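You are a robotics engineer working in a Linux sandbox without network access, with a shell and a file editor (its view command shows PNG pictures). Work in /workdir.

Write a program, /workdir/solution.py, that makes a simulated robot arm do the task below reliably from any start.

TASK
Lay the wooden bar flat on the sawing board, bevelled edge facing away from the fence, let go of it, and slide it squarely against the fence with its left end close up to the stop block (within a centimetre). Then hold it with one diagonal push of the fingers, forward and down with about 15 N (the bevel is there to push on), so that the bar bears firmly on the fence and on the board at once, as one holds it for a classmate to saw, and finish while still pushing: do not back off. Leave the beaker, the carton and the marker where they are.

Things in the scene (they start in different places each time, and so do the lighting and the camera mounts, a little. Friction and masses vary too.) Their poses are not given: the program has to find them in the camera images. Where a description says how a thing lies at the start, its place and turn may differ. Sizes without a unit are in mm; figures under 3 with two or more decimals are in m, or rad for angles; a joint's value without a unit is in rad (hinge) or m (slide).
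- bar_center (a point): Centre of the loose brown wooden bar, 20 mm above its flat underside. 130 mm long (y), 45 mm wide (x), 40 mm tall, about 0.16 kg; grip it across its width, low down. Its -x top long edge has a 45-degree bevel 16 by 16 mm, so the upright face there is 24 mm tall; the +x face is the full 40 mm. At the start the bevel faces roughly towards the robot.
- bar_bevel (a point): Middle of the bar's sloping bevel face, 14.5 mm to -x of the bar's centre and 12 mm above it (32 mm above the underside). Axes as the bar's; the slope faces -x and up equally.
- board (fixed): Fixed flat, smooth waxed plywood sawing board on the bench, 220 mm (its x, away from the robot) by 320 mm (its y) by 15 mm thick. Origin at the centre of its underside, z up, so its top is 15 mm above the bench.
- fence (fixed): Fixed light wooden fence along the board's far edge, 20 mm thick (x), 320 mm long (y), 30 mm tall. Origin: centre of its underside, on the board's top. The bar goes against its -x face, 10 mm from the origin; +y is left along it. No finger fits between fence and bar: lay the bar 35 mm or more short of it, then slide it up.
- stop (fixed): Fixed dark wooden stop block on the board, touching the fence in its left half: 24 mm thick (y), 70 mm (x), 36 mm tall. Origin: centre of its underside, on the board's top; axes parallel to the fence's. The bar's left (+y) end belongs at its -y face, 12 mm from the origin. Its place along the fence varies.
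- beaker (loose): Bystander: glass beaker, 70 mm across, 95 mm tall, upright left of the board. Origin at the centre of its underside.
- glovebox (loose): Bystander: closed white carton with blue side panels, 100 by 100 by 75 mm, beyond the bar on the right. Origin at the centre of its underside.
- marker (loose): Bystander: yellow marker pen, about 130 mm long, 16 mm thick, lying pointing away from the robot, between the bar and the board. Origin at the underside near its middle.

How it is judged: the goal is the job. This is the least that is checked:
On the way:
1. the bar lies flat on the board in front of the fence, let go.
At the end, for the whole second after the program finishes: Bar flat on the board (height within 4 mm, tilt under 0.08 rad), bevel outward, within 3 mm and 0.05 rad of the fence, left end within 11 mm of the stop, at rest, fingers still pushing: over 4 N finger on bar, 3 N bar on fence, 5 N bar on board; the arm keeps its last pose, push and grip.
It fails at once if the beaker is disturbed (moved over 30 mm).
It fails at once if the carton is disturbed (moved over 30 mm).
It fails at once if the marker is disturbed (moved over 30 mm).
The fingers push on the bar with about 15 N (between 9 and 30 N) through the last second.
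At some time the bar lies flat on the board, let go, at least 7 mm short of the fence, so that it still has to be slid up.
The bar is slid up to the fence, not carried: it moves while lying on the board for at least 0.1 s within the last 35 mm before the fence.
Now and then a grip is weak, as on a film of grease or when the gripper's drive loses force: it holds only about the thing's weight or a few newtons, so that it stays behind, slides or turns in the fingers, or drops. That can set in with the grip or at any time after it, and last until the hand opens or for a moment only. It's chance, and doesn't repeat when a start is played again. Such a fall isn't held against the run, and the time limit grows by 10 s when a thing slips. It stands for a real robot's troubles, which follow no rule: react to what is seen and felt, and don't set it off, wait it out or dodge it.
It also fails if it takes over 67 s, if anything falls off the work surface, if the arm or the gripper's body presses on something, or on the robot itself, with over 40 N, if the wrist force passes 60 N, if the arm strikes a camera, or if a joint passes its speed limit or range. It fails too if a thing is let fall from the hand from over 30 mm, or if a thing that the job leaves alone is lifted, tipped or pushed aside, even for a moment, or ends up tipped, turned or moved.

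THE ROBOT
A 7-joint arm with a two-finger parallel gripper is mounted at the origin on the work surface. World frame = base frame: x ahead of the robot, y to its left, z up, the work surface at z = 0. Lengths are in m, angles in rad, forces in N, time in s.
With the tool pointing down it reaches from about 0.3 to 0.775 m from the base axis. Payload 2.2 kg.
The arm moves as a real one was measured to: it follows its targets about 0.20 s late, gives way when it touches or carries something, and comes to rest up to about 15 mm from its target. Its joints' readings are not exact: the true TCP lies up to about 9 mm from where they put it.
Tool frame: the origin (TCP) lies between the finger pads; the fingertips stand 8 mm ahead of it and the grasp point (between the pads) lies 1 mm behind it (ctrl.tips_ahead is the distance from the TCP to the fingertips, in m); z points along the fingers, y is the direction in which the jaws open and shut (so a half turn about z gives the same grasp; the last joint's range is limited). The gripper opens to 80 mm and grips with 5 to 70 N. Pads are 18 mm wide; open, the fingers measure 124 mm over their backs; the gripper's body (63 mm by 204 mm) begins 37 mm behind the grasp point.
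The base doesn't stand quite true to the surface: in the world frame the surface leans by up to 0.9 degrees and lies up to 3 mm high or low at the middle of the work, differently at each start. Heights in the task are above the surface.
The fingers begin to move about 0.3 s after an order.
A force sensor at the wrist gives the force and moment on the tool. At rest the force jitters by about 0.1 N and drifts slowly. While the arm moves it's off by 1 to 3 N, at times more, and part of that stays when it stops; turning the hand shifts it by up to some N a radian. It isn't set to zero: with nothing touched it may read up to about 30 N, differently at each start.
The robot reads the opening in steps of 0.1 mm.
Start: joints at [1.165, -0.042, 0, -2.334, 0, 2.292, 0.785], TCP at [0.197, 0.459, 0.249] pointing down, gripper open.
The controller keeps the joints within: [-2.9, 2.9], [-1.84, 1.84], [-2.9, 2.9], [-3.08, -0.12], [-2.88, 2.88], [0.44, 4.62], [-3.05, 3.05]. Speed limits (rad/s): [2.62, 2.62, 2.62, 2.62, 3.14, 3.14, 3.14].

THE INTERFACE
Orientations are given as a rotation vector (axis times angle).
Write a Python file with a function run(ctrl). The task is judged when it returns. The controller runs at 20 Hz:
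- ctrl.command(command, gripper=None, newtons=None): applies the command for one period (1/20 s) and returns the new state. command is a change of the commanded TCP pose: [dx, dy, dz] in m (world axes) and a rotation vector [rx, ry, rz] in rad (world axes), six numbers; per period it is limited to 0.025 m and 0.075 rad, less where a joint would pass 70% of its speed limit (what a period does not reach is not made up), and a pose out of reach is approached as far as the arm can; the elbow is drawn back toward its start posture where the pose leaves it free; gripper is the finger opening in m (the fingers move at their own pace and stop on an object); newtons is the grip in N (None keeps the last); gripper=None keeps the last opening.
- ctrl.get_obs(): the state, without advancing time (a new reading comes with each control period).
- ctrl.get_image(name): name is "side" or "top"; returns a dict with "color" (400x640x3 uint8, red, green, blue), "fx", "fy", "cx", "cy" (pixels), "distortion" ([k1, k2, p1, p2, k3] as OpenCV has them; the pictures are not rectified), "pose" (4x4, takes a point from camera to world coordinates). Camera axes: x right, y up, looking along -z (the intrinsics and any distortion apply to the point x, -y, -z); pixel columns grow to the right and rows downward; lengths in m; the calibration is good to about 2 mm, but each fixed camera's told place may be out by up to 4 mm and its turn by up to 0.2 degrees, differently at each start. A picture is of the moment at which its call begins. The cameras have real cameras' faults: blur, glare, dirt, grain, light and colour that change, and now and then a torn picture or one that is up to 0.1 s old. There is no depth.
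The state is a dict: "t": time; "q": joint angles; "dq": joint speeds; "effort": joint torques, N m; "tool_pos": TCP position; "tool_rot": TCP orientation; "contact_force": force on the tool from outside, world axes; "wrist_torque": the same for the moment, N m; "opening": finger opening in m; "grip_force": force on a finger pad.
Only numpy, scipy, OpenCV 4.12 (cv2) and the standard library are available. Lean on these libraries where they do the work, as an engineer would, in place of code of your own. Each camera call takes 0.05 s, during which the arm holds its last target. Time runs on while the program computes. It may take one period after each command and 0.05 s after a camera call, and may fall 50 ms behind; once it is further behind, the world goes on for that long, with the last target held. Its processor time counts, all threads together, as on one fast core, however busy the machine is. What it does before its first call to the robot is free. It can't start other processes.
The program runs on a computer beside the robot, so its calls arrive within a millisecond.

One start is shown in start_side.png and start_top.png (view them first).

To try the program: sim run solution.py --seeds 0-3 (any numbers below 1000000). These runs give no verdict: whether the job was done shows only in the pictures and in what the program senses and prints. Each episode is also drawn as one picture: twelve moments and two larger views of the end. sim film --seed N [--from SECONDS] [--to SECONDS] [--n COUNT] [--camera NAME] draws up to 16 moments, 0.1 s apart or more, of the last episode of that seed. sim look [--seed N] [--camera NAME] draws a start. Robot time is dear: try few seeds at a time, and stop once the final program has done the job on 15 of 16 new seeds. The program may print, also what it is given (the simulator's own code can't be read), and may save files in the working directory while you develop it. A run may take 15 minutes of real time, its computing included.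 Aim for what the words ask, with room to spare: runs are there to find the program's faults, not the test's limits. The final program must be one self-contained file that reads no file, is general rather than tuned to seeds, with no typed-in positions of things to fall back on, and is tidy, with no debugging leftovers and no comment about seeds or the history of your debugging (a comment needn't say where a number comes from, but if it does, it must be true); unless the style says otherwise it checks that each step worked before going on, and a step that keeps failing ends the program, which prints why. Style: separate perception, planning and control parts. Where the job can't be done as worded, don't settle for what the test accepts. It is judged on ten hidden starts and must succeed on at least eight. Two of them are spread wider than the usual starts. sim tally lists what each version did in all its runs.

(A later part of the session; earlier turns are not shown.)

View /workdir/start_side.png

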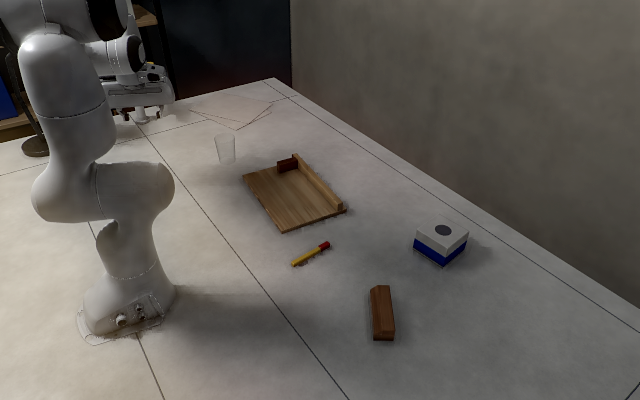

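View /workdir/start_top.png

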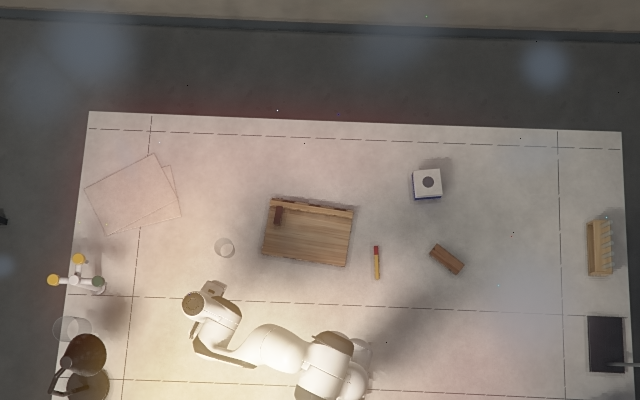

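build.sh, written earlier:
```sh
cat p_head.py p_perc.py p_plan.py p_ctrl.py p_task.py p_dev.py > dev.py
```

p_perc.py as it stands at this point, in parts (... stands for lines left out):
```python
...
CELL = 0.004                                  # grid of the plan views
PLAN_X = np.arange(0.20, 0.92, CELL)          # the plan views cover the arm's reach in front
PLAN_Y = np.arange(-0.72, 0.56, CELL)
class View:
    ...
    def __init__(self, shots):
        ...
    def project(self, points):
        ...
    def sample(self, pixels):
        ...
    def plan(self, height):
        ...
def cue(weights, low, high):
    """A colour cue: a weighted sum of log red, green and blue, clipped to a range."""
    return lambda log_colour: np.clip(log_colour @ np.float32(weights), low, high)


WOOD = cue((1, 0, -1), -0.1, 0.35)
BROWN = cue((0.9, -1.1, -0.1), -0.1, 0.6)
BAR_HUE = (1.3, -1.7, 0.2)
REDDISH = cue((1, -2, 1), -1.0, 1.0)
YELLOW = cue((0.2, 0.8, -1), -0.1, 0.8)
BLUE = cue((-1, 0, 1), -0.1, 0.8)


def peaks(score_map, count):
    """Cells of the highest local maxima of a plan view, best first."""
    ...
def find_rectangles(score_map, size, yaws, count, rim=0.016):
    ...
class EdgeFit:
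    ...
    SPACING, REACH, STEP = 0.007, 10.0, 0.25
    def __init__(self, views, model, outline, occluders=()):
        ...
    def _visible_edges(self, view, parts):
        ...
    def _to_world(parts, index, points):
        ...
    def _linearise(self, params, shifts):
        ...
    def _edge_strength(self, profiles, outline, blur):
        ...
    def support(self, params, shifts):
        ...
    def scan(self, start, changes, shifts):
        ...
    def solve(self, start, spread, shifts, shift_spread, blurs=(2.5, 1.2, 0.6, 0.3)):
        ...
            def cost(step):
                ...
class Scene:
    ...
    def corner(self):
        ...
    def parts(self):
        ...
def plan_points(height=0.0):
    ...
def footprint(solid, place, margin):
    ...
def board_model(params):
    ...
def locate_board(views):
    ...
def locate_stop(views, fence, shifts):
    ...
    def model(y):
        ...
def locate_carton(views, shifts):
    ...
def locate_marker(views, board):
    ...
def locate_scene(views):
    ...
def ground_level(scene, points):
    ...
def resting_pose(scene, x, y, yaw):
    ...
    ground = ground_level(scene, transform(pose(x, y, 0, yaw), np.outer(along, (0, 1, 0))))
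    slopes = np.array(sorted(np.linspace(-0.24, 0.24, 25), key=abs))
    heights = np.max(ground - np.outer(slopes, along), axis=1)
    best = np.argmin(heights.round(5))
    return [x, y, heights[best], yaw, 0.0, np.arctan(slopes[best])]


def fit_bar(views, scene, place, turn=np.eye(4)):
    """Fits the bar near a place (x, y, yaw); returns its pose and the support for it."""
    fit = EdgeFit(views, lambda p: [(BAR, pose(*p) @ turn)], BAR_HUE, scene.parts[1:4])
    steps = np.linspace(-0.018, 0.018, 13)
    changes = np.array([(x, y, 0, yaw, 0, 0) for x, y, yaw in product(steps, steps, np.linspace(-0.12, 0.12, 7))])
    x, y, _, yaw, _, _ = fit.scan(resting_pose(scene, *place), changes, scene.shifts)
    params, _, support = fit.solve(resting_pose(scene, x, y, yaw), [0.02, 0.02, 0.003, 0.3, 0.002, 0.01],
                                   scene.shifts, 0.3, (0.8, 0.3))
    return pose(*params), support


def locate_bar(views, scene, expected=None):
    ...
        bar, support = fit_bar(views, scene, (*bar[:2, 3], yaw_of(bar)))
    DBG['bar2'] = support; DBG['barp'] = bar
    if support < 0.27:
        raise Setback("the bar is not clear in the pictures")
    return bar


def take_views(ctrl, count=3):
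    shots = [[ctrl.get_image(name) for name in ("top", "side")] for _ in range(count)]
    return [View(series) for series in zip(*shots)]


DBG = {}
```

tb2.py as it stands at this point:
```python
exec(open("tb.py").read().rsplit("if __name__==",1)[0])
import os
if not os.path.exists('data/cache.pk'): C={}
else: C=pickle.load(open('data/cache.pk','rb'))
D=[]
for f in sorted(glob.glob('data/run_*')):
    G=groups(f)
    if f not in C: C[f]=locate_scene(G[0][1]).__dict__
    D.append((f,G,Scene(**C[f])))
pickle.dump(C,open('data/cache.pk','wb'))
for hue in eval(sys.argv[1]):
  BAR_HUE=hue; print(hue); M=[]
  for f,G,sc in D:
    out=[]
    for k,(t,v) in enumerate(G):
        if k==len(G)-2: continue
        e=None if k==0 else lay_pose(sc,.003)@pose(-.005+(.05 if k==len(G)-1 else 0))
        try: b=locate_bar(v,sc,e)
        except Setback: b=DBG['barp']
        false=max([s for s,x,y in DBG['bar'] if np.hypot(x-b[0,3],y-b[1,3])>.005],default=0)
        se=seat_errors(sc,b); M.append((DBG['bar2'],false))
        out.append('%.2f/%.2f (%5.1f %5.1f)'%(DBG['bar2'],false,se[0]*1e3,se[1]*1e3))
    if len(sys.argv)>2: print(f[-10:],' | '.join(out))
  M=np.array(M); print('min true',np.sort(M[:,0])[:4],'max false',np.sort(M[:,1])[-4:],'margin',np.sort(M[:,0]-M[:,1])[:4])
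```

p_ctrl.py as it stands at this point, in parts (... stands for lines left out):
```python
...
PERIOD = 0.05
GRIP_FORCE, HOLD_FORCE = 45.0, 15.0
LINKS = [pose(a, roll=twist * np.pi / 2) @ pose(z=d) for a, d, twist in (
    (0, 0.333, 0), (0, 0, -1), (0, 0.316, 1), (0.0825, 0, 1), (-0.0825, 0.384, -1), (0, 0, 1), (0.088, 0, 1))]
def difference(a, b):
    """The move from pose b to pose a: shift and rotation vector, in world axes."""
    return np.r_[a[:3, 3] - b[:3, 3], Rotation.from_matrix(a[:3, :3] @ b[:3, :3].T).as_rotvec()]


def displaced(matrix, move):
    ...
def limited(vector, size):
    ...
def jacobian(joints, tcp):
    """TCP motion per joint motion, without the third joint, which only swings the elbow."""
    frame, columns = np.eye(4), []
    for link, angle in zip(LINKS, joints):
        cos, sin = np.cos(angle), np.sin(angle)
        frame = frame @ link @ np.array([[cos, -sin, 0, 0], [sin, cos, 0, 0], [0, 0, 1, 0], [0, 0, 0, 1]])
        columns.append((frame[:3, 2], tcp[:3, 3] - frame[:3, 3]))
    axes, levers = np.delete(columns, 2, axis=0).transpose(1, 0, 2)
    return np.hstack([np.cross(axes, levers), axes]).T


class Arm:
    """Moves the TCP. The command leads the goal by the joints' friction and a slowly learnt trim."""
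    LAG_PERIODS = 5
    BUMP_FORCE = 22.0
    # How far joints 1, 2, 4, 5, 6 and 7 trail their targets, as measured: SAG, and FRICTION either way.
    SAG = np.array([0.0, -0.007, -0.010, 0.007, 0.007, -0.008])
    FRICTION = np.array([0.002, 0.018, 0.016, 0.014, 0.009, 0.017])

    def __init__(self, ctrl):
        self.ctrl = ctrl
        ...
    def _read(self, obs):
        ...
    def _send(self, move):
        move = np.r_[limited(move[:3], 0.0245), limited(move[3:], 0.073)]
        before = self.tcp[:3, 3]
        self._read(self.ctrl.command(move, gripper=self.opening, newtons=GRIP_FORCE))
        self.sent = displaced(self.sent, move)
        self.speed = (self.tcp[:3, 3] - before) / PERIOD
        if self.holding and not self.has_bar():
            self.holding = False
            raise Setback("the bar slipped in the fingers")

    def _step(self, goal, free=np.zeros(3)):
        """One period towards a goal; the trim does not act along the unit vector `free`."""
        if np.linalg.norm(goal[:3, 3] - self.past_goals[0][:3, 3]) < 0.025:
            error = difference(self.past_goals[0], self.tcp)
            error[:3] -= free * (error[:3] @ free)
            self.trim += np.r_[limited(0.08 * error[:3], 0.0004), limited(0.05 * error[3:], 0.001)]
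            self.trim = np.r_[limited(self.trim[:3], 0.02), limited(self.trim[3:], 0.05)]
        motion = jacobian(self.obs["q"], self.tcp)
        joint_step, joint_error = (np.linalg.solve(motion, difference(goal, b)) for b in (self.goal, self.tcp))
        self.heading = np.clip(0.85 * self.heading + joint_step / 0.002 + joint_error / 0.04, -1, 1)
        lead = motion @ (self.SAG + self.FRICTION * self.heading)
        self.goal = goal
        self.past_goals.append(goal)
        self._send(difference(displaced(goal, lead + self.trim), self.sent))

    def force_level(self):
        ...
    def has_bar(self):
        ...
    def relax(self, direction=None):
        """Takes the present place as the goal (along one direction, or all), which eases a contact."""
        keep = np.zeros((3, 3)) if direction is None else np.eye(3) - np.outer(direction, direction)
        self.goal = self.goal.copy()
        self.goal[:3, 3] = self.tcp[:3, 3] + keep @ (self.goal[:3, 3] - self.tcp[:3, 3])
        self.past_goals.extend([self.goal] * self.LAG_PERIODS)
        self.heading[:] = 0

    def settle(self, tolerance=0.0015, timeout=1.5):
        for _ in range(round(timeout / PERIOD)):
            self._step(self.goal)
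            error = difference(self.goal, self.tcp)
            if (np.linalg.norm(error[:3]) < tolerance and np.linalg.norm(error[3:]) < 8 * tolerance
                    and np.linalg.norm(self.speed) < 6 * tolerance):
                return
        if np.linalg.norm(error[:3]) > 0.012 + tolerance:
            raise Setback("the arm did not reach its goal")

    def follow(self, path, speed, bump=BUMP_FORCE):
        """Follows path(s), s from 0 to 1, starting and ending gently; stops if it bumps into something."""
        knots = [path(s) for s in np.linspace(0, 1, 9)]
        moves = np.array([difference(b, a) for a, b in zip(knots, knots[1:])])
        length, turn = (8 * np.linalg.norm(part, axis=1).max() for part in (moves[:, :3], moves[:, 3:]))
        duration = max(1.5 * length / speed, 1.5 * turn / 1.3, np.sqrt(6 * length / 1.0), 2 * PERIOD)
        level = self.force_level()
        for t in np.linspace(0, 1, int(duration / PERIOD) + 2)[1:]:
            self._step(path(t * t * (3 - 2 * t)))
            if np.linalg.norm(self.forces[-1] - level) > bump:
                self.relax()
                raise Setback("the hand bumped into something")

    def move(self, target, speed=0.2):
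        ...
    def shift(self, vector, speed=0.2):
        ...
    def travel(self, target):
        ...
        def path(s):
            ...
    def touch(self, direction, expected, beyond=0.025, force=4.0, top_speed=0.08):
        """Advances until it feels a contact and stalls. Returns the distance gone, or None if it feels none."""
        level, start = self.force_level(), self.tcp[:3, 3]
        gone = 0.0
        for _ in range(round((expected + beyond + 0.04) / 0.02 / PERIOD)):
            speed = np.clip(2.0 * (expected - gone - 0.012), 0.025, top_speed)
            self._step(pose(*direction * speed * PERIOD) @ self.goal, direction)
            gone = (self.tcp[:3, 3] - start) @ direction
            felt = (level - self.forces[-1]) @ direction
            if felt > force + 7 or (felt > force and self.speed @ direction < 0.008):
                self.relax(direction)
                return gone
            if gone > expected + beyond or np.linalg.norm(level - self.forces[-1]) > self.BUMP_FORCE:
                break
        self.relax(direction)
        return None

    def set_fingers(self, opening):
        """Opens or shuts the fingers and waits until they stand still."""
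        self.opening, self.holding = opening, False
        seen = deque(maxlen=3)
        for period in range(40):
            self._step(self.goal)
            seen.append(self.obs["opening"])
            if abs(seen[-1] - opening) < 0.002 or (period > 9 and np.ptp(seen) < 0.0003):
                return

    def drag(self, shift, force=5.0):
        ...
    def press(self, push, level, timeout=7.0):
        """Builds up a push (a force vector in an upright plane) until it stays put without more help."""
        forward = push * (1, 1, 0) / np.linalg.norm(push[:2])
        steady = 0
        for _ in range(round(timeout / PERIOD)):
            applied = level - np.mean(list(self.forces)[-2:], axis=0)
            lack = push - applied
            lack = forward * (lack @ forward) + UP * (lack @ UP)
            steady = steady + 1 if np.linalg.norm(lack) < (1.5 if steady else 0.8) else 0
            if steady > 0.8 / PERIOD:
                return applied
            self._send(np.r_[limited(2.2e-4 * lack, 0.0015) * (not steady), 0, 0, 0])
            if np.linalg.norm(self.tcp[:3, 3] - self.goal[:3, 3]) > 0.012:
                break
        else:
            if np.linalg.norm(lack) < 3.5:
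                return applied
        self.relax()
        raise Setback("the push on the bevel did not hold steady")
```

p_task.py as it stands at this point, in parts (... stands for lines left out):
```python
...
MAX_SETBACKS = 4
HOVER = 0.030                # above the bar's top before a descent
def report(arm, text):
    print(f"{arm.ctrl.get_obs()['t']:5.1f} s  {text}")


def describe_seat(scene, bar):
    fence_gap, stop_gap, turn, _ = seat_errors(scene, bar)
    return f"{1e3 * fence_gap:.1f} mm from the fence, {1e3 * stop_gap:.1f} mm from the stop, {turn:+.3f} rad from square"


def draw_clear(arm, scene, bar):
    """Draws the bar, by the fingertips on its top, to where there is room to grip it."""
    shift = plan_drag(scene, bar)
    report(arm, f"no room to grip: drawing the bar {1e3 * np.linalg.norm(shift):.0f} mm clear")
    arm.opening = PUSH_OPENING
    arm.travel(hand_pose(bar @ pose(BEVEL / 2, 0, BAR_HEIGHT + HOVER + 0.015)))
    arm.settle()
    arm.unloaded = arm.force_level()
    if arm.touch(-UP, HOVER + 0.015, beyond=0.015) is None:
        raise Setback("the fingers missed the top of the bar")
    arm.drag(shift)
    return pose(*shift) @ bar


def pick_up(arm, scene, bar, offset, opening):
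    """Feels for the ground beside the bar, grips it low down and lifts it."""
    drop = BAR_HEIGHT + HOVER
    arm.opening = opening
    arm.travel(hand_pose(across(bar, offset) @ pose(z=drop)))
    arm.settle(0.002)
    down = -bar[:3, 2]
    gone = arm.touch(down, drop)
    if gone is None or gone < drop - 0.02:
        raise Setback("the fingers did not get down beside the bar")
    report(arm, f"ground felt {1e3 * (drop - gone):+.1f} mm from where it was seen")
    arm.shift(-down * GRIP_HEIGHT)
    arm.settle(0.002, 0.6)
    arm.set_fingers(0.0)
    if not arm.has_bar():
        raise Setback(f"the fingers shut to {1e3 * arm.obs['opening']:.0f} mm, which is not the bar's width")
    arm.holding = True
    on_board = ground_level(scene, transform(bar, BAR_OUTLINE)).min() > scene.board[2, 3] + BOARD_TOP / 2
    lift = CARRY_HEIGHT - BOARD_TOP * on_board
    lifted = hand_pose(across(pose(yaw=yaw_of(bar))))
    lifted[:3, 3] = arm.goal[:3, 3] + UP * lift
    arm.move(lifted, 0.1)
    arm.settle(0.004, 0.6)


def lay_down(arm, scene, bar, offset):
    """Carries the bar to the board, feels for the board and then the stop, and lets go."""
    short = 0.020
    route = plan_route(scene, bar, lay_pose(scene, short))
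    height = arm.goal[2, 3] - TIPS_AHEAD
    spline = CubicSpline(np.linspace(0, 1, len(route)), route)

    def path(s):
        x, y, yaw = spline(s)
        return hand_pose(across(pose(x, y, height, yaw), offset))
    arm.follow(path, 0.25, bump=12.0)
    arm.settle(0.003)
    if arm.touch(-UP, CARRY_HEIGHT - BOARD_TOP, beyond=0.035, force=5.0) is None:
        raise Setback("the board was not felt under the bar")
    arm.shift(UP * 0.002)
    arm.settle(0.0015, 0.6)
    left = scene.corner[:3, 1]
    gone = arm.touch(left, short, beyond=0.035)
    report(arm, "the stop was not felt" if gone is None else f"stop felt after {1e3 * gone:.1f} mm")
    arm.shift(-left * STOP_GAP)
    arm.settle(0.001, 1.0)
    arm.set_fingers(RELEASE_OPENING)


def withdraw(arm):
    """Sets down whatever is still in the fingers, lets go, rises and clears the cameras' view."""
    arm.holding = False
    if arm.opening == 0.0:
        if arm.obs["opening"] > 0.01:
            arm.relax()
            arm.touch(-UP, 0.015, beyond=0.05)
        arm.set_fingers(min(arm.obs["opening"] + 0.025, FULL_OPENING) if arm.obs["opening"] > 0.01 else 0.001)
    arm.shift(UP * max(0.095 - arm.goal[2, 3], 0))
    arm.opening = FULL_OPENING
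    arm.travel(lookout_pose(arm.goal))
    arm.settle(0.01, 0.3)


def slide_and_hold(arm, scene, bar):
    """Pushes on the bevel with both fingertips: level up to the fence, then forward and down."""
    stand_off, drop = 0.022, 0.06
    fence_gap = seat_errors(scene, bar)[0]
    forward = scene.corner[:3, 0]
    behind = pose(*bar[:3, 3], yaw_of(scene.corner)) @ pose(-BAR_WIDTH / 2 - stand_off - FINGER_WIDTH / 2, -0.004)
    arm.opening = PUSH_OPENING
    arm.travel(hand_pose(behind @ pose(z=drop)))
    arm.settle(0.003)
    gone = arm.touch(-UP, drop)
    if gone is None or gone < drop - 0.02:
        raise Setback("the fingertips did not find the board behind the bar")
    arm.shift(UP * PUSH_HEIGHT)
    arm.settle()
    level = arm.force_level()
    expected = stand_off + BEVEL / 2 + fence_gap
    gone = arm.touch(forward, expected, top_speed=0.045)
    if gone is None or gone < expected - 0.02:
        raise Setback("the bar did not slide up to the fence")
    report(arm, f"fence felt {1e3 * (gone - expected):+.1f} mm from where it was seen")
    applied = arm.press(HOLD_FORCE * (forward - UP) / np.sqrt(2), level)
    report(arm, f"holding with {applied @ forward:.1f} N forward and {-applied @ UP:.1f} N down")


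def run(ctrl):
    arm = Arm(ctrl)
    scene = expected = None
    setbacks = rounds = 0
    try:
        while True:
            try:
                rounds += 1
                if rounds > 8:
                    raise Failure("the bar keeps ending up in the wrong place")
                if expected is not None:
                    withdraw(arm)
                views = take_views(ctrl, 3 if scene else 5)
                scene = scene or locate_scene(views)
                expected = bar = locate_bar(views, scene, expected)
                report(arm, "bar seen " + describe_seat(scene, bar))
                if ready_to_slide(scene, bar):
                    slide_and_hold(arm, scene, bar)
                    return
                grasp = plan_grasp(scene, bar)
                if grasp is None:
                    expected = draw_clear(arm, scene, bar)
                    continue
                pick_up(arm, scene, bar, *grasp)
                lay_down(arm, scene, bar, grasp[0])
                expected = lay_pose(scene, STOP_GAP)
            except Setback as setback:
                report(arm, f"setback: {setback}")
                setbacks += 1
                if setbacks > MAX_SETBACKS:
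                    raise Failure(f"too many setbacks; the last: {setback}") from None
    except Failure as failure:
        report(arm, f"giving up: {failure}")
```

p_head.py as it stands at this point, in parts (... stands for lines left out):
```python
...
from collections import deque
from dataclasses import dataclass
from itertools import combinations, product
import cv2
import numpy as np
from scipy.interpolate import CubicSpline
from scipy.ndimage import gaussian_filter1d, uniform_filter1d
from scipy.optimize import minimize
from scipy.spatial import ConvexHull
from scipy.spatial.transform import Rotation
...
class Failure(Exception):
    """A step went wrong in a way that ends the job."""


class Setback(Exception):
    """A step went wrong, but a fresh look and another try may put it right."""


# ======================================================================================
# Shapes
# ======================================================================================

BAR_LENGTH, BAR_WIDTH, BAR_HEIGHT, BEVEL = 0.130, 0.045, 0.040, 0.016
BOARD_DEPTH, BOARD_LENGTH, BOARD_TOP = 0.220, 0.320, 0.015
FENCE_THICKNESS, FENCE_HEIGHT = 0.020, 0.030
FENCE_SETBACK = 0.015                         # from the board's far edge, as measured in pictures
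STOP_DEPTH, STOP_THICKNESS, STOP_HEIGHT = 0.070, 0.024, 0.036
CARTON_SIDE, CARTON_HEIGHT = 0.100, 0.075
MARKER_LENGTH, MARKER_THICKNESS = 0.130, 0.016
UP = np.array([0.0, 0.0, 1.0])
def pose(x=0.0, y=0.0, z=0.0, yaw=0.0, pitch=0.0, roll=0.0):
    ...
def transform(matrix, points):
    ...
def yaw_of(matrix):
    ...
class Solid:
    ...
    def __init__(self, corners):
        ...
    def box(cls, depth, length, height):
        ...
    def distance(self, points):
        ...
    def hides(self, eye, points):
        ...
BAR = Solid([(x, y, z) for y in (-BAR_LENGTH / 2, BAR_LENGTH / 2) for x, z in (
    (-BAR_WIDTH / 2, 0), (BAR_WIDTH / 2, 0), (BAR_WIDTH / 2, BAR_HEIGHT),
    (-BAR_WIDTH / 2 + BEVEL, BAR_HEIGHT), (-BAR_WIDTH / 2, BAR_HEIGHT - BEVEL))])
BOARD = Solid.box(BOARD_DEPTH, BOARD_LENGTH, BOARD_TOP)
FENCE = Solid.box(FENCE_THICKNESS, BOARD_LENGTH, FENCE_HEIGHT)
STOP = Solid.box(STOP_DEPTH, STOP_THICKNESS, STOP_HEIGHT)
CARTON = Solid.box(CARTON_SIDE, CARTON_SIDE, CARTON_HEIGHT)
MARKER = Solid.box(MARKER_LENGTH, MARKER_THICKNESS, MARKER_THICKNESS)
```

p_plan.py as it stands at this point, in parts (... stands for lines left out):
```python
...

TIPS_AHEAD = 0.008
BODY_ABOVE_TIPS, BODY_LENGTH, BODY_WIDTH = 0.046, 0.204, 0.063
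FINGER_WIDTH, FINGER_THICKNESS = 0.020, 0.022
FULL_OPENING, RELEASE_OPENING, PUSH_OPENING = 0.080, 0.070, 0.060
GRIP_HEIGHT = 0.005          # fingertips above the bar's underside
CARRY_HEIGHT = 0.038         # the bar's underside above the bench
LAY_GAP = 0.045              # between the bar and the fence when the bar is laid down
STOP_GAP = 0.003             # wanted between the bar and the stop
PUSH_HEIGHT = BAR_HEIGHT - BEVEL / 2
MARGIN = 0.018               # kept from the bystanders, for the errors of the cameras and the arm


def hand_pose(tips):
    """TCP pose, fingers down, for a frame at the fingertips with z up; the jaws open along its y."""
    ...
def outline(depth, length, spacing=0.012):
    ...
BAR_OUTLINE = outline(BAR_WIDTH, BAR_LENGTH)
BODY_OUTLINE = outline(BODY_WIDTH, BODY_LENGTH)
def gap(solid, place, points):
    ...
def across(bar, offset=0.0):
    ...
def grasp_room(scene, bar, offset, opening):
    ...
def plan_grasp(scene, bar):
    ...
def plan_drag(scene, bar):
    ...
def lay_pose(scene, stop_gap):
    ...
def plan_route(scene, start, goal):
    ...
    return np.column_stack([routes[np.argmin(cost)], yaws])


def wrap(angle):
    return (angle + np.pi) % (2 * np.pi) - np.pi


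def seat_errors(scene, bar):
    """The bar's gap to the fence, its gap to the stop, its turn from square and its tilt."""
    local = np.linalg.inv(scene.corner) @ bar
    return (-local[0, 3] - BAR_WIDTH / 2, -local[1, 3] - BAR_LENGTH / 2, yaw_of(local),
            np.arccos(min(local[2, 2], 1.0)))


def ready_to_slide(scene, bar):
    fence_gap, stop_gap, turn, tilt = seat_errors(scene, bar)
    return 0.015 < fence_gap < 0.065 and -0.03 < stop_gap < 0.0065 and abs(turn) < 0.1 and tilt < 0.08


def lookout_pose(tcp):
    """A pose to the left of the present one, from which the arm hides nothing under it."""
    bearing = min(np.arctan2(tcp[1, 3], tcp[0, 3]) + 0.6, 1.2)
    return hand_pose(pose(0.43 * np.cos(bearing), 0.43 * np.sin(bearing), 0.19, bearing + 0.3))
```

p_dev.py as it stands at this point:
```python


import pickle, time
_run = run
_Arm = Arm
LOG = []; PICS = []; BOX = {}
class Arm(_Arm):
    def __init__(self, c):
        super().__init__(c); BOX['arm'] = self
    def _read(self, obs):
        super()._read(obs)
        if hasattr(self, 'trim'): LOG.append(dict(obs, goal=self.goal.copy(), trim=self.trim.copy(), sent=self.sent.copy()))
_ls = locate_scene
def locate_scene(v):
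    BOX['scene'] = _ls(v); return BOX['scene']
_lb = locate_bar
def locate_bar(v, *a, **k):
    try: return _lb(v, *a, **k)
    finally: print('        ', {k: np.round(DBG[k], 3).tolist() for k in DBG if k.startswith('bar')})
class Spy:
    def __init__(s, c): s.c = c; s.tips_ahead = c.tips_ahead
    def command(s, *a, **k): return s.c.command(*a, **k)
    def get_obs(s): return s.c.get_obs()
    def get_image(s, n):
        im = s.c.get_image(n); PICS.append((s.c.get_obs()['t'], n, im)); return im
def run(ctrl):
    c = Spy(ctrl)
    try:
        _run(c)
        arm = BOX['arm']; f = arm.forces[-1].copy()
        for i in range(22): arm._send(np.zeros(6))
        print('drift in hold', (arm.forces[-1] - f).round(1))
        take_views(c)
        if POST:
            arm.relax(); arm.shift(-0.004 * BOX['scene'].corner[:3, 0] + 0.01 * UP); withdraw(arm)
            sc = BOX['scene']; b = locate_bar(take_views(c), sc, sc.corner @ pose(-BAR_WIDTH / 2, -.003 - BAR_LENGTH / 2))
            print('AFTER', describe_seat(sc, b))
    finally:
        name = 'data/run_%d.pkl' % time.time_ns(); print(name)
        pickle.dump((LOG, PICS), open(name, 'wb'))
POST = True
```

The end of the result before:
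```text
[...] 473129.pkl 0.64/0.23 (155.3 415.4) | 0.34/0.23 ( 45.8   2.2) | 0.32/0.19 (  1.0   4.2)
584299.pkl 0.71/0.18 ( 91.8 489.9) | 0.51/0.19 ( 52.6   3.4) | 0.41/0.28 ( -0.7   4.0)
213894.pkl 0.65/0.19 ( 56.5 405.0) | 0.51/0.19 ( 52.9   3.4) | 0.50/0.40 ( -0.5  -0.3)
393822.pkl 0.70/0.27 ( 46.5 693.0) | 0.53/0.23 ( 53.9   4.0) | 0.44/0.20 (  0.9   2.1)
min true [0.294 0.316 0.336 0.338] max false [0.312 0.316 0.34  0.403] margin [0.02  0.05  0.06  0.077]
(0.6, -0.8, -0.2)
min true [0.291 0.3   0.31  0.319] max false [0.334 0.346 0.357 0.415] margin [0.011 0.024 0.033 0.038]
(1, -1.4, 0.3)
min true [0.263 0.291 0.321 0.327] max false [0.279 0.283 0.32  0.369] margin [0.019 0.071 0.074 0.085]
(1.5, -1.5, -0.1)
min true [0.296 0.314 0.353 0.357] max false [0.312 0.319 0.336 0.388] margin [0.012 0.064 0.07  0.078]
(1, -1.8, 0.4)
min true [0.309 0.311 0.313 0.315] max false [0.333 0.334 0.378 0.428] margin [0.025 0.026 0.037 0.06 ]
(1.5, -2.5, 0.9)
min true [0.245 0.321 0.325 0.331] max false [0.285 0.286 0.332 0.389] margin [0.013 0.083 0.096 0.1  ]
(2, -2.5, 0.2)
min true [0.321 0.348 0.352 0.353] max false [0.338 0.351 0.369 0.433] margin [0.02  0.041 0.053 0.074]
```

```bash
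cd /workdir; python3 - <<'E'
s=open('p_perc.py').read()
a=s.index("def fit_bar"); b=s.index("def take_views")
s=s[:a]+'''class BarFinder:
    """Finds the bar. Whatever looked like a bar elsewhere in the first pictures is discounted."""

    def __init__(self, scene):
        self.scene = scene
        self.first_views = self.first_place = None

    def _edge_fit(self, views):
        return EdgeFit(views, lambda p: [(BAR, pose(*p))], (1.2, -1.7, 0.35), self.scene.parts[1:4])

    def _fit(self, views, x, y, yaw):
        """Fits the bar near a place; returns its pose and a score."""
        scene, fit = self.scene, self._edge_fit(views)
        steps = np.linspace(-0.018, 0.018, 13)
        changes = np.array([(dx, dy, 0, turn, 0, 0) for dx, dy, turn in product(steps, steps, np.linspace(-0.12, 0.12, 7))])
        x, y, _, yaw, _, _ = fit.scan(resting_pose(scene, x, y, yaw), changes, scene.shifts)
        params, _, score = fit.solve(resting_pose(scene, x, y, yaw), [0.02, 0.02, 0.003, 0.3, 0.002, 0.01],
                                     scene.shifts, 0.3, (0.8, 0.3))
        bar = pose(*params)
        if min(gap(*part, transform(bar, BAR_OUTLINE)) for part in scene.parts[1:4]) < -0.012:
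            return bar, 0.0
        if self.first_views and np.linalg.norm(params[:2] - self.first_place) > 0.04:
            score -= 0.7 * max(self._edge_fit(self.first_views).support(params, scene.shifts), 0)
        return bar, score

    def locate(self, views, expected=None):
        """Pose of the bar, taken to lie on its underside with the bevel on the robot's side."""
        top, side = views
        brown = BROWN(top.plan(0.03)) + 0.5 * BROWN(side.plan(0.02))
        brown[footprint(STOP, self.scene.stop, 0.004)] = np.median(brown[footprint(BOARD, self.scene.board, 0)])
        places = [found[:3] for found in find_rectangles(brown, (BAR_WIDTH, BAR_LENGTH),
                                                         np.radians(np.arange(-90, 90, 7.5)), 5)]
        if expected is not None:
            places.append((*expected[:2, 3], yaw_of(expected)))
        fits = [self._fit(views, *place) for place in places]
        DBG['bar'] = [(f[1], *f[0][:2, 3]) for f in fits]
        bar, _ = max(fits, key=lambda f: f[1])
        bar, score = self._fit(views, *bar[:2, 3], yaw_of(bar))
        DBG['bar2'] = score; DBG['barp'] = bar
        if score < 0.18:
            raise Setback("the bar is not clear in the pictures")
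        if self.first_views is None:
            self.first_views, self.first_place = views, bar[:2, 3]
        return bar


'''+s[b:]
s=s.replace("BAR_HUE = (1.3, -1.7, 0.2)\n","")
open('p_perc.py','w').write(s)
s=open('tb2.py').read().replace("    out=[]\n","    out=[]; F=BarFinder(sc)\n").replace("locate_bar(v,sc,e)","F.locate(v,e)")
open('tb2.py','w').write(s)
E
OMP_NUM_THREADS=1 python3 tb2.py "[0]" v
```

```text
0
865064.pkl 0.65/0.20 ( 30.7 380.3) | 0.69/0.07 ( 61.3 387.4) | 0.49/0.07 ( 45.5   1.8) | 0.49/0.26 ( -0.8   1.0)
720017.pkl 0.61/0.21 (  5.9 429.7) | 0.66/0.10 ( 60.8 414.5) | 0.41/0.07 ( 49.4   3.2) | 0.40/0.20 ( -2.1   2.3)
911156.pkl 0.61/0.17 (290.0 315.2) | 0.52/0.15 ( 49.9   2.2) | 0.50/0.30 ( -0.0   1.8)
663614.pkl 0.62/0.24 ( 60.5 515.5) | 0.46/0.29 ( 55.3   3.2) | 0.35/0.20 ( -1.8   0.8)
721405.pkl 0.62/0.18 (145.5 442.3) | 0.34/0.12 ( 48.7   0.9) | 0.40/0.11 ( -2.2   0.6)
238245.pkl 0.62/0.16 (320.4 462.5) | 0.42/0.14 ( 48.9   1.5) | 0.38/0.25 ( -1.4   2.2)
142040.pkl 0.67/0.20 ( 10.7 612.0) | 0.47/0.29 ( 53.2   4.6) | 0.46/0.27 ( 53.1   3.7) | 0.40/0.30 ( -0.1   0.4)
569051.pkl 0.62/0.26 (179.8 414.1) | 0.30/0.09 ( 50.5   4.2) | 0.36/0.11 (107.0   8.0) | 0.37/0.11 (107.0   8.0) | 0.30/0.09 ( 50.9   4.8) | 0.15/0.11 ( 93.2   4.0)
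473129.pkl 0.62/0.22 (155.2 415.4) | 0.34/0.07 ( 45.8   2.1) | 0.26/0.05 (  0.6   3.6)
584299.pkl 0.70/0.17 ( 91.7 489.7) | 0.50/0.08 ( 52.5   2.9) | 0.40/0.27 ( -0.7   4.0)
213894.pkl 0.63/0.19 ( 56.5 405.1) | 0.50/0.13 ( 52.9   3.2) | 0.43/0.33 ( -0.6  -0.6)
393822.pkl 0.68/0.26 ( 46.5 693.1) | 0.51/0.07 ( 53.7   4.0) | 0.38/0.06 (  0.9   2.1)
min true [0.151 0.264 0.302 0.303] max false [0.287 0.295 0.303 0.33 ] margin [0.045 0.102 0.103 0.126]
```

```bash
cd /workdir; cat > p_ctrl.py <<'E'
# ======================================================================================
# Control
# ======================================================================================

PERIOD = 0.05
GRIP_FORCE, HOLD_FORCE = 45.0, 15.0
LINKS = [pose(a, roll=twist * np.pi / 2) @ pose(z=d) for a, d, twist in (
    (0, 0.333, 0), (0, 0, -1), (0, 0.316, 1), (0.0825, 0, 1), (-0.0825, 0.384, -1), (0, 0, 1), (0.088, 0, 1))]


def difference(a, b):
    """The move from pose b to pose a: shift and rotation vector, in world axes."""
    return np.r_[a[:3, 3] - b[:3, 3], Rotation.from_matrix(a[:3, :3] @ b[:3, :3].T).as_rotvec()]


def displaced(matrix, move):
    result = matrix.copy()
    result[:3, 3] += move[:3]
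    result[:3, :3] = Rotation.from_rotvec(move[3:]).as_matrix() @ matrix[:3, :3]
    return result


def limited(vector, size):
    return vector * min(1.0, size / max(np.linalg.norm(vector), 1e-12))


def droop(position):
    """From the reported TCP to the true one: on average it was measured to be lower and further in."""
    return np.r_[-0.009 * position[:2], -0.005, 0, 0, 0]


def jacobian(joints, tcp):
    """TCP motion per joint motion, without the third joint, which only swings the elbow."""
    frame, columns = np.eye(4), []
    for link, angle in zip(LINKS, joints):
        cos, sin = np.cos(angle), np.sin(angle)
        frame = frame @ link @ np.array([[cos, -sin, 0, 0], [sin, cos, 0, 0], [0, 0, 1, 0], [0, 0, 0, 1]])
        columns.append((frame[:3, 2], tcp[:3, 3] - frame[:3, 3]))
    axes, levers = np.delete(columns, 2, axis=0).transpose(1, 0, 2)
    return np.hstack([np.cross(axes, levers), axes]).T


class Arm:
    """Moves the TCP. The command leads the goal by the joints' friction and a slowly learnt trim.

    Every period it checks the wrist force and, while the bar is held, the opening of the fingers.
    """
    LAG_PERIODS = 5
    FORCE_LIMIT = 26.0
    # How far joints 1, 2, 4, 5, 6 and 7 trail their targets, as measured: SAG, and FRICTION either way.
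    SAG = np.array([0.0, -0.007, -0.010, 0.007, 0.007, -0.008])
    FRICTION = np.array([0.002, 0.018, 0.016, 0.014, 0.009, 0.017])

    def __init__(self, ctrl):
        self.ctrl = ctrl
        self.forces = deque(maxlen=4)
        self._read(ctrl.get_obs())
        self.velocity = np.zeros(3)
        self.unloaded = self.force_level()
        self.goal = self.tcp.copy()
        self.sent = displaced(self.tcp, -droop(self.tcp[:3, 3]))
        self.past_goals = deque([self.goal], maxlen=self.LAG_PERIODS)
        self.trim, self.heading = np.zeros(6), np.zeros(6)
        self.opening, self.holding = FULL_OPENING, False

    def _read(self, obs):
        self.obs = obs
        self.tcp = displaced(np.eye(4), np.r_[obs["tool_pos"], obs["tool_rot"]] + droop(obs["tool_pos"]))
        self.forces.append(np.array(obs["contact_force"]))

    def _send(self, move, force_limit=FORCE_LIMIT):
        move = np.r_[limited(move[:3], 0.0245), limited(move[3:], 0.073)]
        position, time = self.tcp[:3, 3], self.obs["t"]
        self._read(self.ctrl.command(move, gripper=self.opening, newtons=GRIP_FORCE))
        self.sent = displaced(self.sent, move)
        self.velocity = (self.tcp[:3, 3] - position) / max(self.obs["t"] - time, PERIOD)
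        if self.holding and not self.has_bar():
            self.holding = False
            raise Slip("the bar slipped in the fingers")
        if np.linalg.norm(self.forces[-1] - self.unloaded) > force_limit:
            self.relax()
            for _ in range(6):
                self._step(self.goal, force_limit=np.inf)
            raise Setback("the hand bumped into something")

    def _step(self, goal, free=np.zeros(3), force_limit=FORCE_LIMIT):
        """One period towards a goal; the trim does not act along the unit vector `free`."""
        if np.linalg.norm(goal[:3, 3] - self.past_goals[0][:3, 3]) < 0.025:
            error = difference(self.past_goals[0], self.tcp)
            error[:3] -= free * (error[:3] @ free)
            self.trim += np.r_[limited(0.08 * error[:3], 0.0004), limited(0.05 * error[3:], 0.001)]
            self.trim = np.r_[limited(self.trim[:3], 0.02), limited(self.trim[3:], 0.05)]
        motion = jacobian(self.obs["q"], self.tcp)
        joint_step, joint_error = (np.linalg.solve(motion, difference(goal, b)) for b in (self.goal, self.tcp))
        self.heading = np.clip(0.85 * self.heading + joint_step / 0.002 + joint_error / 0.04, -1, 1)
        lead = motion @ (self.SAG + self.FRICTION * self.heading) + self.trim - droop(goal[:3, 3])
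        self.goal = goal
        self.past_goals.append(goal)
        self._send(difference(displaced(goal, lead), self.sent), force_limit)

    def force_level(self):
        return np.mean(self.forces, axis=0)

    def has_bar(self):
        return abs(self.obs["opening"] - BAR_WIDTH) < 0.004

    def relax(self, direction=None):
        """Takes the present place as the goal (along one direction, or all), which eases a contact."""
        keep = np.zeros((3, 3)) if direction is None else np.eye(3) - np.outer(direction, direction)
        self.goal = self.goal.copy()
        self.goal[:3, 3] = self.tcp[:3, 3] + keep @ (self.goal[:3, 3] - self.tcp[:3, 3])
        self.past_goals.extend([self.goal] * self.LAG_PERIODS)
        self.heading[:] = 0

    def settle(self, tolerance, timeout=1.2):
        for _ in range(round(timeout / PERIOD)):
            self._step(self.goal)
            error = difference(self.goal, self.tcp)
            if (np.linalg.norm(error[:3]) < tolerance and np.linalg.norm(error[3:]) < 8 * tolerance
                    and np.linalg.norm(self.velocity) < 6 * tolerance):
                return
        if np.linalg.norm(error[:3]) > 0.012 + tolerance:
            raise Setback("the arm did not reach its goal")

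    def follow(self, path, speed, force_limit=FORCE_LIMIT):
        """Follows the poses path(s), s from 0 to 1, starting and ending gently."""
        knots = [path(s) for s in np.linspace(0, 1, 9)]
        moves = np.array([difference(b, a) for a, b in zip(knots, knots[1:])])
        length, turn = (8 * np.linalg.norm(part, axis=1).max() for part in (moves[:, :3], moves[:, 3:]))
        duration = max(1.5 * length / speed, 1.5 * turn / 1.3, np.sqrt(6 * length), PERIOD)
        for t in np.linspace(0, 1, int(duration / PERIOD) + 2)[1:]:
            self._step(path(t * t * (3 - 2 * t)), force_limit=force_limit)

    def move(self, target, speed=0.2):
        start, move = self.goal, difference(target, self.goal)
        self.follow(lambda s: displaced(start, s * move), speed)

    def shift(self, vector, speed=0.2):
        self.move(pose(*vector) @ self.goal, speed)

    def travel(self, target, tolerance):
        """Swings round the base to a pose in free air, in an arch that clears everything on the bench."""
        start = self.goal
        (r0, b0), (r1, b1) = ((np.hypot(*p[:2, 3]), bearing_of(p)) for p in (start, target))
        turn = wrist_turn(target) - wrist_turn(start) + b1 - b0
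        tilt = difference(target, pose(yaw=turn) @ start)[3:]
        arch = min(0.2, max(start[2, 3], target[2, 3]) + abs(b1 - b0))

        def path(s):
            result = displaced(pose(yaw=s * turn) @ start, np.r_[0, 0, 0, s * tilt])
            radius, bearing = r0 + s * (r1 - r0), b0 + s * (b1 - b0)
            height = (1 - s) ** 3 * start[2, 3] + 3 * s * (1 - s) * arch + s ** 3 * target[2, 3]
            result[:3, 3] = radius * np.cos(bearing), radius * np.sin(bearing), height
            return result
        self.follow(path, 0.48)
        self.settle(tolerance)
        self.unloaded = self.force_level()

    def touch(self, direction, expected, beyond=0.025, force=4.0, top_speed=0.08):
        """Advances until it feels a contact and stalls. Returns the distance gone, or None if it feels none."""
        level, start = self.force_level(), self.tcp[:3, 3]
        gone = 0.0
        for _ in range(round((expected + beyond + 0.04) / 0.02 / PERIOD)):
            speed = np.clip(2.0 * (expected - gone - 0.012), 0.025, top_speed)
            self._step(pose(*direction * speed * PERIOD) @ self.goal, direction)
            gone = (self.tcp[:3, 3] - start) @ direction
            felt = (level - self.forces[-1]) @ direction
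            if felt > force + 7 or (felt > force and self.velocity @ direction < 0.008):
                self.relax(direction)
                return gone
            if gone > expected + beyond:
                break
        self.relax(direction)
        return None

    def set_fingers(self, opening):
        """Opens or shuts the fingers and waits until they stand still."""
        self.opening, self.holding = opening, False
        seen = deque(maxlen=3)
        for period in range(40):
            self._step(self.goal)
            seen.append(self.obs["opening"])
            if abs(seen[-1] - opening) < 0.002 or (period > 9 and np.ptp(seen) < 0.0003):
                return

    def drag(self, shift, force=5.0):
        """Makes a level shift while pressing down on what the fingertips already touch."""
        steps = int(np.linalg.norm(shift) / 0.04 / PERIOD) + 1
        floor = self.tcp[2, 3] - 0.005
        for k in range(-6, steps + 6):
            excess = (self.forces[-1] - self.unloaded) @ UP - force
            move = shift / steps * (0 <= k < steps) + UP * np.clip(3e-4 * excess, -0.0015, 0.0015)
            self._step(pose(*move) @ self.goal, UP, force_limit=15.0)
            if self.tcp[2, 3] < floor:
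                break
        self.relax()

    def press(self, push, level, timeout=6.0):
        """Builds up a push (a force vector) until it stays put without more help; returns the force."""
        forward = push * (1, 1, 0) / np.linalg.norm(push[:2])
        steady = 0
        for _ in range(round(timeout / PERIOD)):
            applied = level - np.mean(list(self.forces)[-2:], axis=0)
            lack = forward * ((push - applied) @ forward) + UP * ((push - applied) @ UP)
            steady = steady + 1 if np.linalg.norm(lack) < (1.5 if steady else 0.8) else 0
            if steady > 0.8 / PERIOD:
                return applied
            self._send(np.r_[limited(2.2e-4 * lack, 0.0015) * (not steady), 0, 0, 0])
            if np.linalg.norm(self.tcp[:3, 3] - self.goal[:3, 3]) > 0.012:
                raise Setback("the fingers slid off the bevel")
        if np.linalg.norm(lack) > 3.5:
            raise Setback("the push on the bevel did not hold steady")
        return applied


E
cat > p_task.py <<'E'
# ======================================================================================
# The task
# ======================================================================================

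MAX_ROUNDS = 7
HOVER = 0.030                # above the bar's top before a descent


def report(arm, text):
    print(f"{arm.ctrl.get_obs()['t']:5.1f} s  {text}")


def describe_seat(scene, bar):
    fence_gap, stop_gap, turn, _ = seat_errors(scene, bar)
    return f"{1e3 * fence_gap:.1f} mm from the fence, {1e3 * stop_gap:.1f} mm from the stop, {turn:+.3f} rad from square"


def draw_clear(arm, scene, bar):
    """Draws the bar, by the fingertips on its top, to where there is room to grip it."""
    shift, drop = plan_drag(scene, bar), HOVER + 0.015
    report(arm, f"no room to grip: drawing the bar {1e3 * np.linalg.norm(shift):.0f} mm clear")
    arm.opening = PUSH_OPENING
    arm.travel(hand_pose(bar @ pose(BEVEL / 2, 0, BAR_HEIGHT + drop)), 0.002)
    if arm.touch(-UP, drop, beyond=0.012) is None:
        raise Setback("the fingers missed the top of the bar")
    arm.drag(shift)
    return pose(*shift) @ bar


def pick_up(arm, scene, bar, offset, opening):
    """Feels for the ground beside the bar, grips it low down and lifts it."""
    drop, down = BAR_HEIGHT + HOVER, -bar[:3, 2]
    above = hand_pose(across(bar, offset) @ pose(z=drop))
    arm.opening = opening
    arm.travel(above, 0.003)
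    gone = arm.touch(down, drop)
    if gone is not None and gone < drop - 0.018:
        # A finger has landed on the bar: high up it is the far finger, lower down the one over the bevel.
        aside = bar[:3, 0] * (0.009 if drop - gone > BAR_HEIGHT - BEVEL / 2 else -0.009)
        report(arm, "a finger landed on the bar: moving over")
        arm.move(pose(*aside) @ above)
        arm.settle(0.002)
        gone = arm.touch(down, drop)
    if gone is None or gone < drop - 0.018:
        raise Setback("the fingers did not get down beside the bar")
    report(arm, f"ground felt {1e3 * (drop - gone):+.1f} mm from where it was seen")
    arm.shift(-down * GRIP_HEIGHT)
    arm.settle(0.003, 0.4)
    arm.set_fingers(0.0)
    if not arm.has_bar():
        raise Setback(f"the fingers shut to {1e3 * arm.obs['opening']:.0f} mm, which is not the bar's width")
    arm.holding = True
    on_board = ground_level(scene, transform(bar, BAR_OUTLINE)).min() > scene.board[2, 3] + BOARD_TOP / 2
    lifted = hand_pose(across(pose(yaw=yaw_of(bar))))
    lifted[:3, 3] = arm.goal[:3, 3] + UP * (CARRY_HEIGHT - BOARD_TOP * on_board)
    arm.move(lifted, 0.1)
    arm.settle(0.005, 0.5)


def lay_down(arm, scene, bar, offset):
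    """Carries the bar to the board, feels for the board and then the stop, and lets go."""
    short = 0.018
    route = plan_route(scene, bar, lay_pose(scene, short))
    spline = CubicSpline(np.linspace(0, 1, len(route)), route)
    height = arm.goal[2, 3] - TIPS_AHEAD

    def path(s):
        x, y, yaw = spline(s)
        return hand_pose(across(pose(x, y, height, yaw), offset))
    arm.follow(path, 0.28, force_limit=14.0)
    arm.settle(0.004)
    if arm.touch(-UP, CARRY_HEIGHT - BOARD_TOP, beyond=0.035, force=5.0) is None:
        raise Setback("the board was not felt under the bar")
    arm.shift(UP * 0.002)
    arm.settle(0.002, 0.5)
    left = scene.corner[:3, 1]
    gone = arm.touch(left, short, beyond=0.035)
    report(arm, "the stop was not felt" if gone is None else f"stop felt after {1e3 * gone:.1f} mm")
    arm.shift(-left * STOP_GAP)
    arm.settle(0.0015, 0.6)
    arm.set_fingers(RELEASE_OPENING)


def withdraw(arm):
    """Sets down whatever is still in the fingers, lets go, rises and clears the cameras' view."""
    arm.holding = False
    arm.relax()
    if arm.opening == 0.0:
        for _ in range(2):
            arm.settle(0.01, 0.2)
        if arm.obs["opening"] > BAR_WIDTH - BEVEL - 0.003:
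            arm.touch(-UP, 0.015, beyond=0.05)
        arm.set_fingers(RELEASE_OPENING)
    arm.shift(UP * max(0.095 - arm.goal[2, 3], 0))
    arm.opening = FULL_OPENING
    arm.travel(lookout_pose(arm.goal), 0.02)


def slide_and_hold(arm, scene, bar):
    """Pushes on the bevel with both fingertips: level up to the fence, then forward and down."""
    stand_off, drop = 0.020, 0.06
    fence_gap, stop_gap, _, _ = seat_errors(scene, bar)
    forward, left = scene.corner[:3, 0], scene.corner[:3, 1]
    behind = pose(*bar[:3, 3], yaw_of(scene.corner)) @ pose(-BAR_WIDTH / 2 - stand_off - FINGER_WIDTH / 2, -0.006)
    arm.opening = PUSH_OPENING
    arm.travel(hand_pose(behind @ pose(z=drop)), 0.004)
    gone = arm.touch(-UP, drop)
    if gone is None or gone < drop - 0.018:
        raise Setback("the fingertips did not find the board behind the bar")
    arm.shift(UP * PUSH_HEIGHT)
    arm.settle(0.002)
    level = arm.force_level()
    veer = np.arctan(np.clip((stop_gap - STOP_GAP) / fence_gap, 0, 0.2))
    expected = (stand_off + BEVEL / 2 + fence_gap) / np.cos(veer)
    gone = arm.touch(np.cos(veer) * forward + np.sin(veer) * left, expected, beyond=0.02, top_speed=0.05)
    if gone is None or gone < expected - 0.015:
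        raise Setback("the bar did not slide up to the fence")
    report(arm, f"fence felt {1e3 * (gone - expected):+.1f} mm from where it was seen")
    applied = arm.press(HOLD_FORCE * (forward - UP) / np.sqrt(2), level)
    report(arm, f"holding with {applied @ forward:.1f} N forward and {-applied @ UP:.1f} N down")


def run(ctrl):
    """Each round looks at the bar and does what is due next: draw it clear, lay it down, or slide and hold."""
    arm = Arm(ctrl)
    finder = expected = None
    trouble = "the bar keeps ending up in the wrong place"
    for _ in range(MAX_ROUNDS):
        try:
            if expected is not None:
                withdraw(arm)
            views = take_views(ctrl, 3 if finder else 5)
            finder = finder or BarFinder(locate_scene(views))
            scene = finder.scene
            expected = bar = finder.locate(views, expected)
            report(arm, "bar seen " + describe_seat(scene, bar))
            if ready_to_slide(scene, bar):
                slide_and_hold(arm, scene, bar)
                return
            grasp = plan_grasp(scene, bar)
            if grasp is None:
                expected = draw_clear(arm, scene, bar)
                continue
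            offset, opening = grasp
            pick_up(arm, scene, bar, offset, opening)
            lay_down(arm, scene, bar, offset)
            expected = lay_pose(scene, STOP_GAP)
        except Setback as setback:
            trouble = str(setback)
            report(arm, f"setback: {trouble}")
            if isinstance(setback, Slip):
                expected = arm.tcp @ np.linalg.inv(hand_pose(across(np.eye(4), offset)))
        except Failure as failure:
            trouble = str(failure)
            break
    report(arm, f"giving up: {trouble}")
E
python3 - <<'E'
s=open('p_head.py').read()
s=s.replace('''

# ======================================================================================
# Shapes''','''

class Slip(Setback):
    """The bar has slipped in the fingers, or out of them."""


# ======================================================================================
# Shapes''')
open('p_head.py','w').write(s)
s=open('p_plan.py').read()
s=s.replace('''def seat_errors''','''def bearing_of(matrix):
    return np.arctan2(matrix[1, 3], matrix[0, 3])


def wrist_turn(tcp):
    """How far the downward hand is turned from the middle of the last joint's range."""
    return wrap(np.arctan2(tcp[1, 0], tcp[0, 0]) - bearing_of(tcp) - np.pi / 4)


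def seat_errors''').replace("np.arctan2(tcp[1, 3], tcp[0, 3]) + 0.6","bearing_of(tcp) + 0.6")
s=s.replace("LAY_GAP = 0.045 ","LAY_GAP = 0.044 ").replace("STOP_GAP = 0.003 ","STOP_GAP = 0.002 ").replace("stop_gap < 0.0065","stop_gap < 0.010")
open('p_plan.py','w').write(s)
s=open('p_dev.py').read()
a=s.index("_lb = "); b=s.index("class Spy")
s=s[:a]+'''_BF = BarFinder
class BarFinder(_BF):
    def locate(self, *a, **k):
        BOX['finder'] = self
        try: return super().locate(*a, **k)
        finally: print('         score %.2f' % DBG['bar2'], np.round([b[0] for b in DBG['bar']], 2), 'tilt %.2f' % np.arcsin(DBG['barp'][2, 1]))
'''+s[b:]
s=s.replace("b = locate_bar(take_views(c), sc, ","b = BOX['finder'].locate(take_views(c), ")
s=s.replace("    def command(s, *a, **k): return s.c.command(*a, **k)\n",'''    def command(s, *a, **k):
        arm = BOX['arm']
        if INJECT and arm.holding and 't0' not in BOX:
            BOX['t0'] = arm.obs['t'] + np.random.default_rng().uniform(*INJECT); print('         inject at +%.1f' % (BOX['t0'] - arm.obs['t']))
        if 't0' in BOX and 0 < arm.obs['t'] - BOX['t0'] < 0.3 and k['gripper'] == 0: k['gripper'] = 0.0465
        return s.c.command(*a, **k)
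''')
s=s.replace("POST = True","POST = True\nINJECT = None")
open('p_dev.py','w').write(s)
E
sh build.sh; sim run dev.py --seeds 5 | grep -v drawn; sed 's/^INJECT = None/INJECT = (0.3, 3.2)/' dev.py > dev_inj.py; sim run dev_inj.py --seeds 20-23 | grep -v "drift\|drawn"
```

```text
seed 5: ran (34.97 s, 1.87 s of it while the program computed)
  peaks (forces smoothed over 0.04 s; joint_speed as a share of its limit): {'wrist_N': 15.08, 'joint_speed': 0.36}
  printed:
             score 0.62 [0.62 0.25 0.25 0.26 0.25] tilt -0.00
      1.8 s  bar seen 179.8 mm from the fence, 414.1 mm from the stop, +0.086 rad from square
      7.5 s  ground felt -1.5 mm from where it was seen
     15.5 s  stop felt after 14.2 mm
             score 0.27 [0.07 0.27 0.04 0.08 0.02 0.27] tilt 0.00
     19.8 s  bar seen 42.7 mm from the fence, 2.1 mm from the stop, -0.003 rad from square
     27.6 s  fence felt +0.2 mm from where it was seen
     29.1 s  holding with 11.1 N forward and 10.2 N down
    drift in hold [ 0.   0.  -0.2]
             score 0.34 [0.07 0.34 0.08 0.05 0.09 0.34] tilt -0.00
    AFTER 0.4 mm from the fence, 1.2 mm from the stop, -0.006 rad from square
    data/run_1799219513345591057.pkl
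1 run
seed 20: ran (44.41 s, 1.46 s of it while the program computed)
  peaks (forces smoothed over 0.04 s; joint_speed as a share of its limit): {'wrist_N': 15.5, 'joint_speed': 0.35}
  printed:
             score 0.65 [0.65 0.17 0.17 0.17 0.17] tilt -0.01
      1.2 s  bar seen 204.5 mm from the fence, 491.6 mm from the stop, -0.070 rad from square
      7.0 s  ground felt +1.8 mm from where it was seen
             inject at +2.9
     12.1 s  setback: the bar slipped in the fingers
             score 0.53 [0.52 0.07 0.04 0.05 0.05 0.53] tilt -0.01
     16.1 s  bar seen 71.9 mm from the fence, 44.5 mm from the stop, +0.065 rad from square
     20.0 s  ground felt +0.6 mm from where it was seen
     25.8 s  stop felt after 17.6 mm
             score 0.45 [0.45 0.07 0.08 0.03 0.03 0.45] tilt -0.01
     29.9 s  bar seen 45.3 mm from the fence, -0.8 mm from the stop, +0.009 rad from square
     37.3 s  fence felt +3.7 mm from where it was seen
     38.6 s  holding with 11.0 N forward and 10.6 N down
             score 0.41 [0.42 0.01 0.07 0.06 0.29 0.41] tilt -0.00
    AFTER -0.8 mm from the fence, -3.7 mm from the stop, +0.003 rad from square
    data/run_1799219574990661109.pkl
seed 21: ran (46.82 s, 1.82 s of it while the program computed)
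  peaks (forces smoothed over 0.04 s; joint_speed as a share of its limit): {'wrist_N': 15.36, 'joint_speed': 0.3}
  printed:
             score 0.56 [0.56 0.18 0.13 0.17 0.18] tilt -0.00
      1.4 s  bar seen 8.1 mm from the fence, 440.8 mm from the stop, +0.178 rad from square
      7.2 s  ground felt +6.7 mm from where it was seen
             inject at +2.2
     11.6 s  setback: the bar slipped in the fingers
             score 0.57 [0.57 0.06 0.07 0.09 0.05 0.23] tilt 0.00
     15.9 s  bar seen 73.5 mm from the fence, 140.5 mm from the stop, +0.005 rad from square
     20.0 s  ground felt +4.6 mm from where it was seen
     27.4 s  stop felt after 18.6 mm
             score 0.44 [0.07 0.05 0.44 0.06 0.06 0.43] tilt -0.00
     31.8 s  bar seen 43.0 mm from the fence, -0.3 mm from the stop, +0.001 rad from square
     39.3 s  fence felt +1.0 mm from where it was seen
     40.8 s  holding with 11.0 N forward and 10.4 N down
             score 0.38 [ 0.07  0.03  0.12  0.11 -0.    0.38] tilt -0.00
    AFTER -2.2 mm from the fence, -2.0 mm from the stop, +0.006 rad from square
    data/run_1799219572569287234.pkl
seed 22: ran (44.99 s, 1.99 s of it while the program computed)
  peaks (forces smoothed over 0.04 s; joint_speed as a share of its limit): {'wrist_N': 14.83, 'joint_speed': 0.5}
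  printed:
             score 0.50 [0.23 0.21 0.12 0.15 0.5 ] tilt 0.00
      1.4 s  bar seen 208.9 mm from the fence, 369.1 mm from the stop, +0.522 rad from square
      6.5 s  ground felt +3.0 mm from where it was seen
             inject at +2.0
     10.4 s  setback: the bar slipped in the fingers
     10.6 s  setback: the arm did not reach its goal
             score 0.52 [0.07 0.52 0.04 0.1  0.05 0.31] tilt -0.00
     14.9 s  bar seen 62.6 mm from the fence, 129.8 mm from the stop, +0.107 rad from square
     18.8 s  ground felt +0.7 mm from where it was seen
     26.1 s  stop felt after 20.2 mm
             score 0.36 [0.07 0.08 0.18 0.06 0.06 0.36] tilt -0.00
     30.4 s  bar seen 40.3 mm from the fence, 0.4 mm from the stop, -0.009 rad from square
     37.8 s  fence felt +3.8 mm from where it was seen
     39.1 s  holding with 10.7 N forward and 10.4 N down
             score 0.38 [0.06 0.01 0.07 0.06 0.06 0.38] tilt -0.00
    AFTER -3.1 mm from the fence, -1.8 mm from the stop, -0.009 rad from square
    data/run_1799219569787967196.pkl
seed 23: ran (47.4 s, 2.3 s of it while the program computed)
  peaks (forces smoothed over 0.04 s; joint_speed as a share of its limit): {'wrist_N': 15.15, 'joint_speed': 0.41}
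  printed:
             score 0.58 [0.58 0.19 0.06 0.21 0.22] tilt -0.00
      1.8 s  bar seen 25.1 mm from the fence, 479.5 mm from the stop, -0.088 rad from square
      7.5 s  ground felt +2.0 mm from where it was seen
             inject at +0.3
     10.0 s  setback: the bar slipped in the fingers
             score 0.60 [0.6  0.03 0.09 0.06 0.1  0.6 ] tilt -0.01
     14.8 s  bar seen 20.3 mm from the fence, 478.4 mm from the stop, -0.097 rad from square
     19.2 s  ground felt +1.6 mm from where it was seen
     28.0 s  stop felt after 18.1 mm
             score 0.40 [0.06 0.4  0.28 0.04 0.14 0.4 ] tilt -0.00
     32.4 s  bar seen 47.1 mm from the fence, 1.8 mm from the stop, +0.008 rad from square
     40.0 s  fence felt +4.4 mm from where it was seen
     41.4 s  holding with 10.9 N forward and 10.3 N down
             score 0.40 [0.05 0.31 0.4  0.02 0.14 0.4 ] tilt -0.00
    AFTER -2.1 mm from the fence, -0.9 mm from the stop, -0.011 rad from square
    data/run_1799219574057320995.pkl
4 run
```

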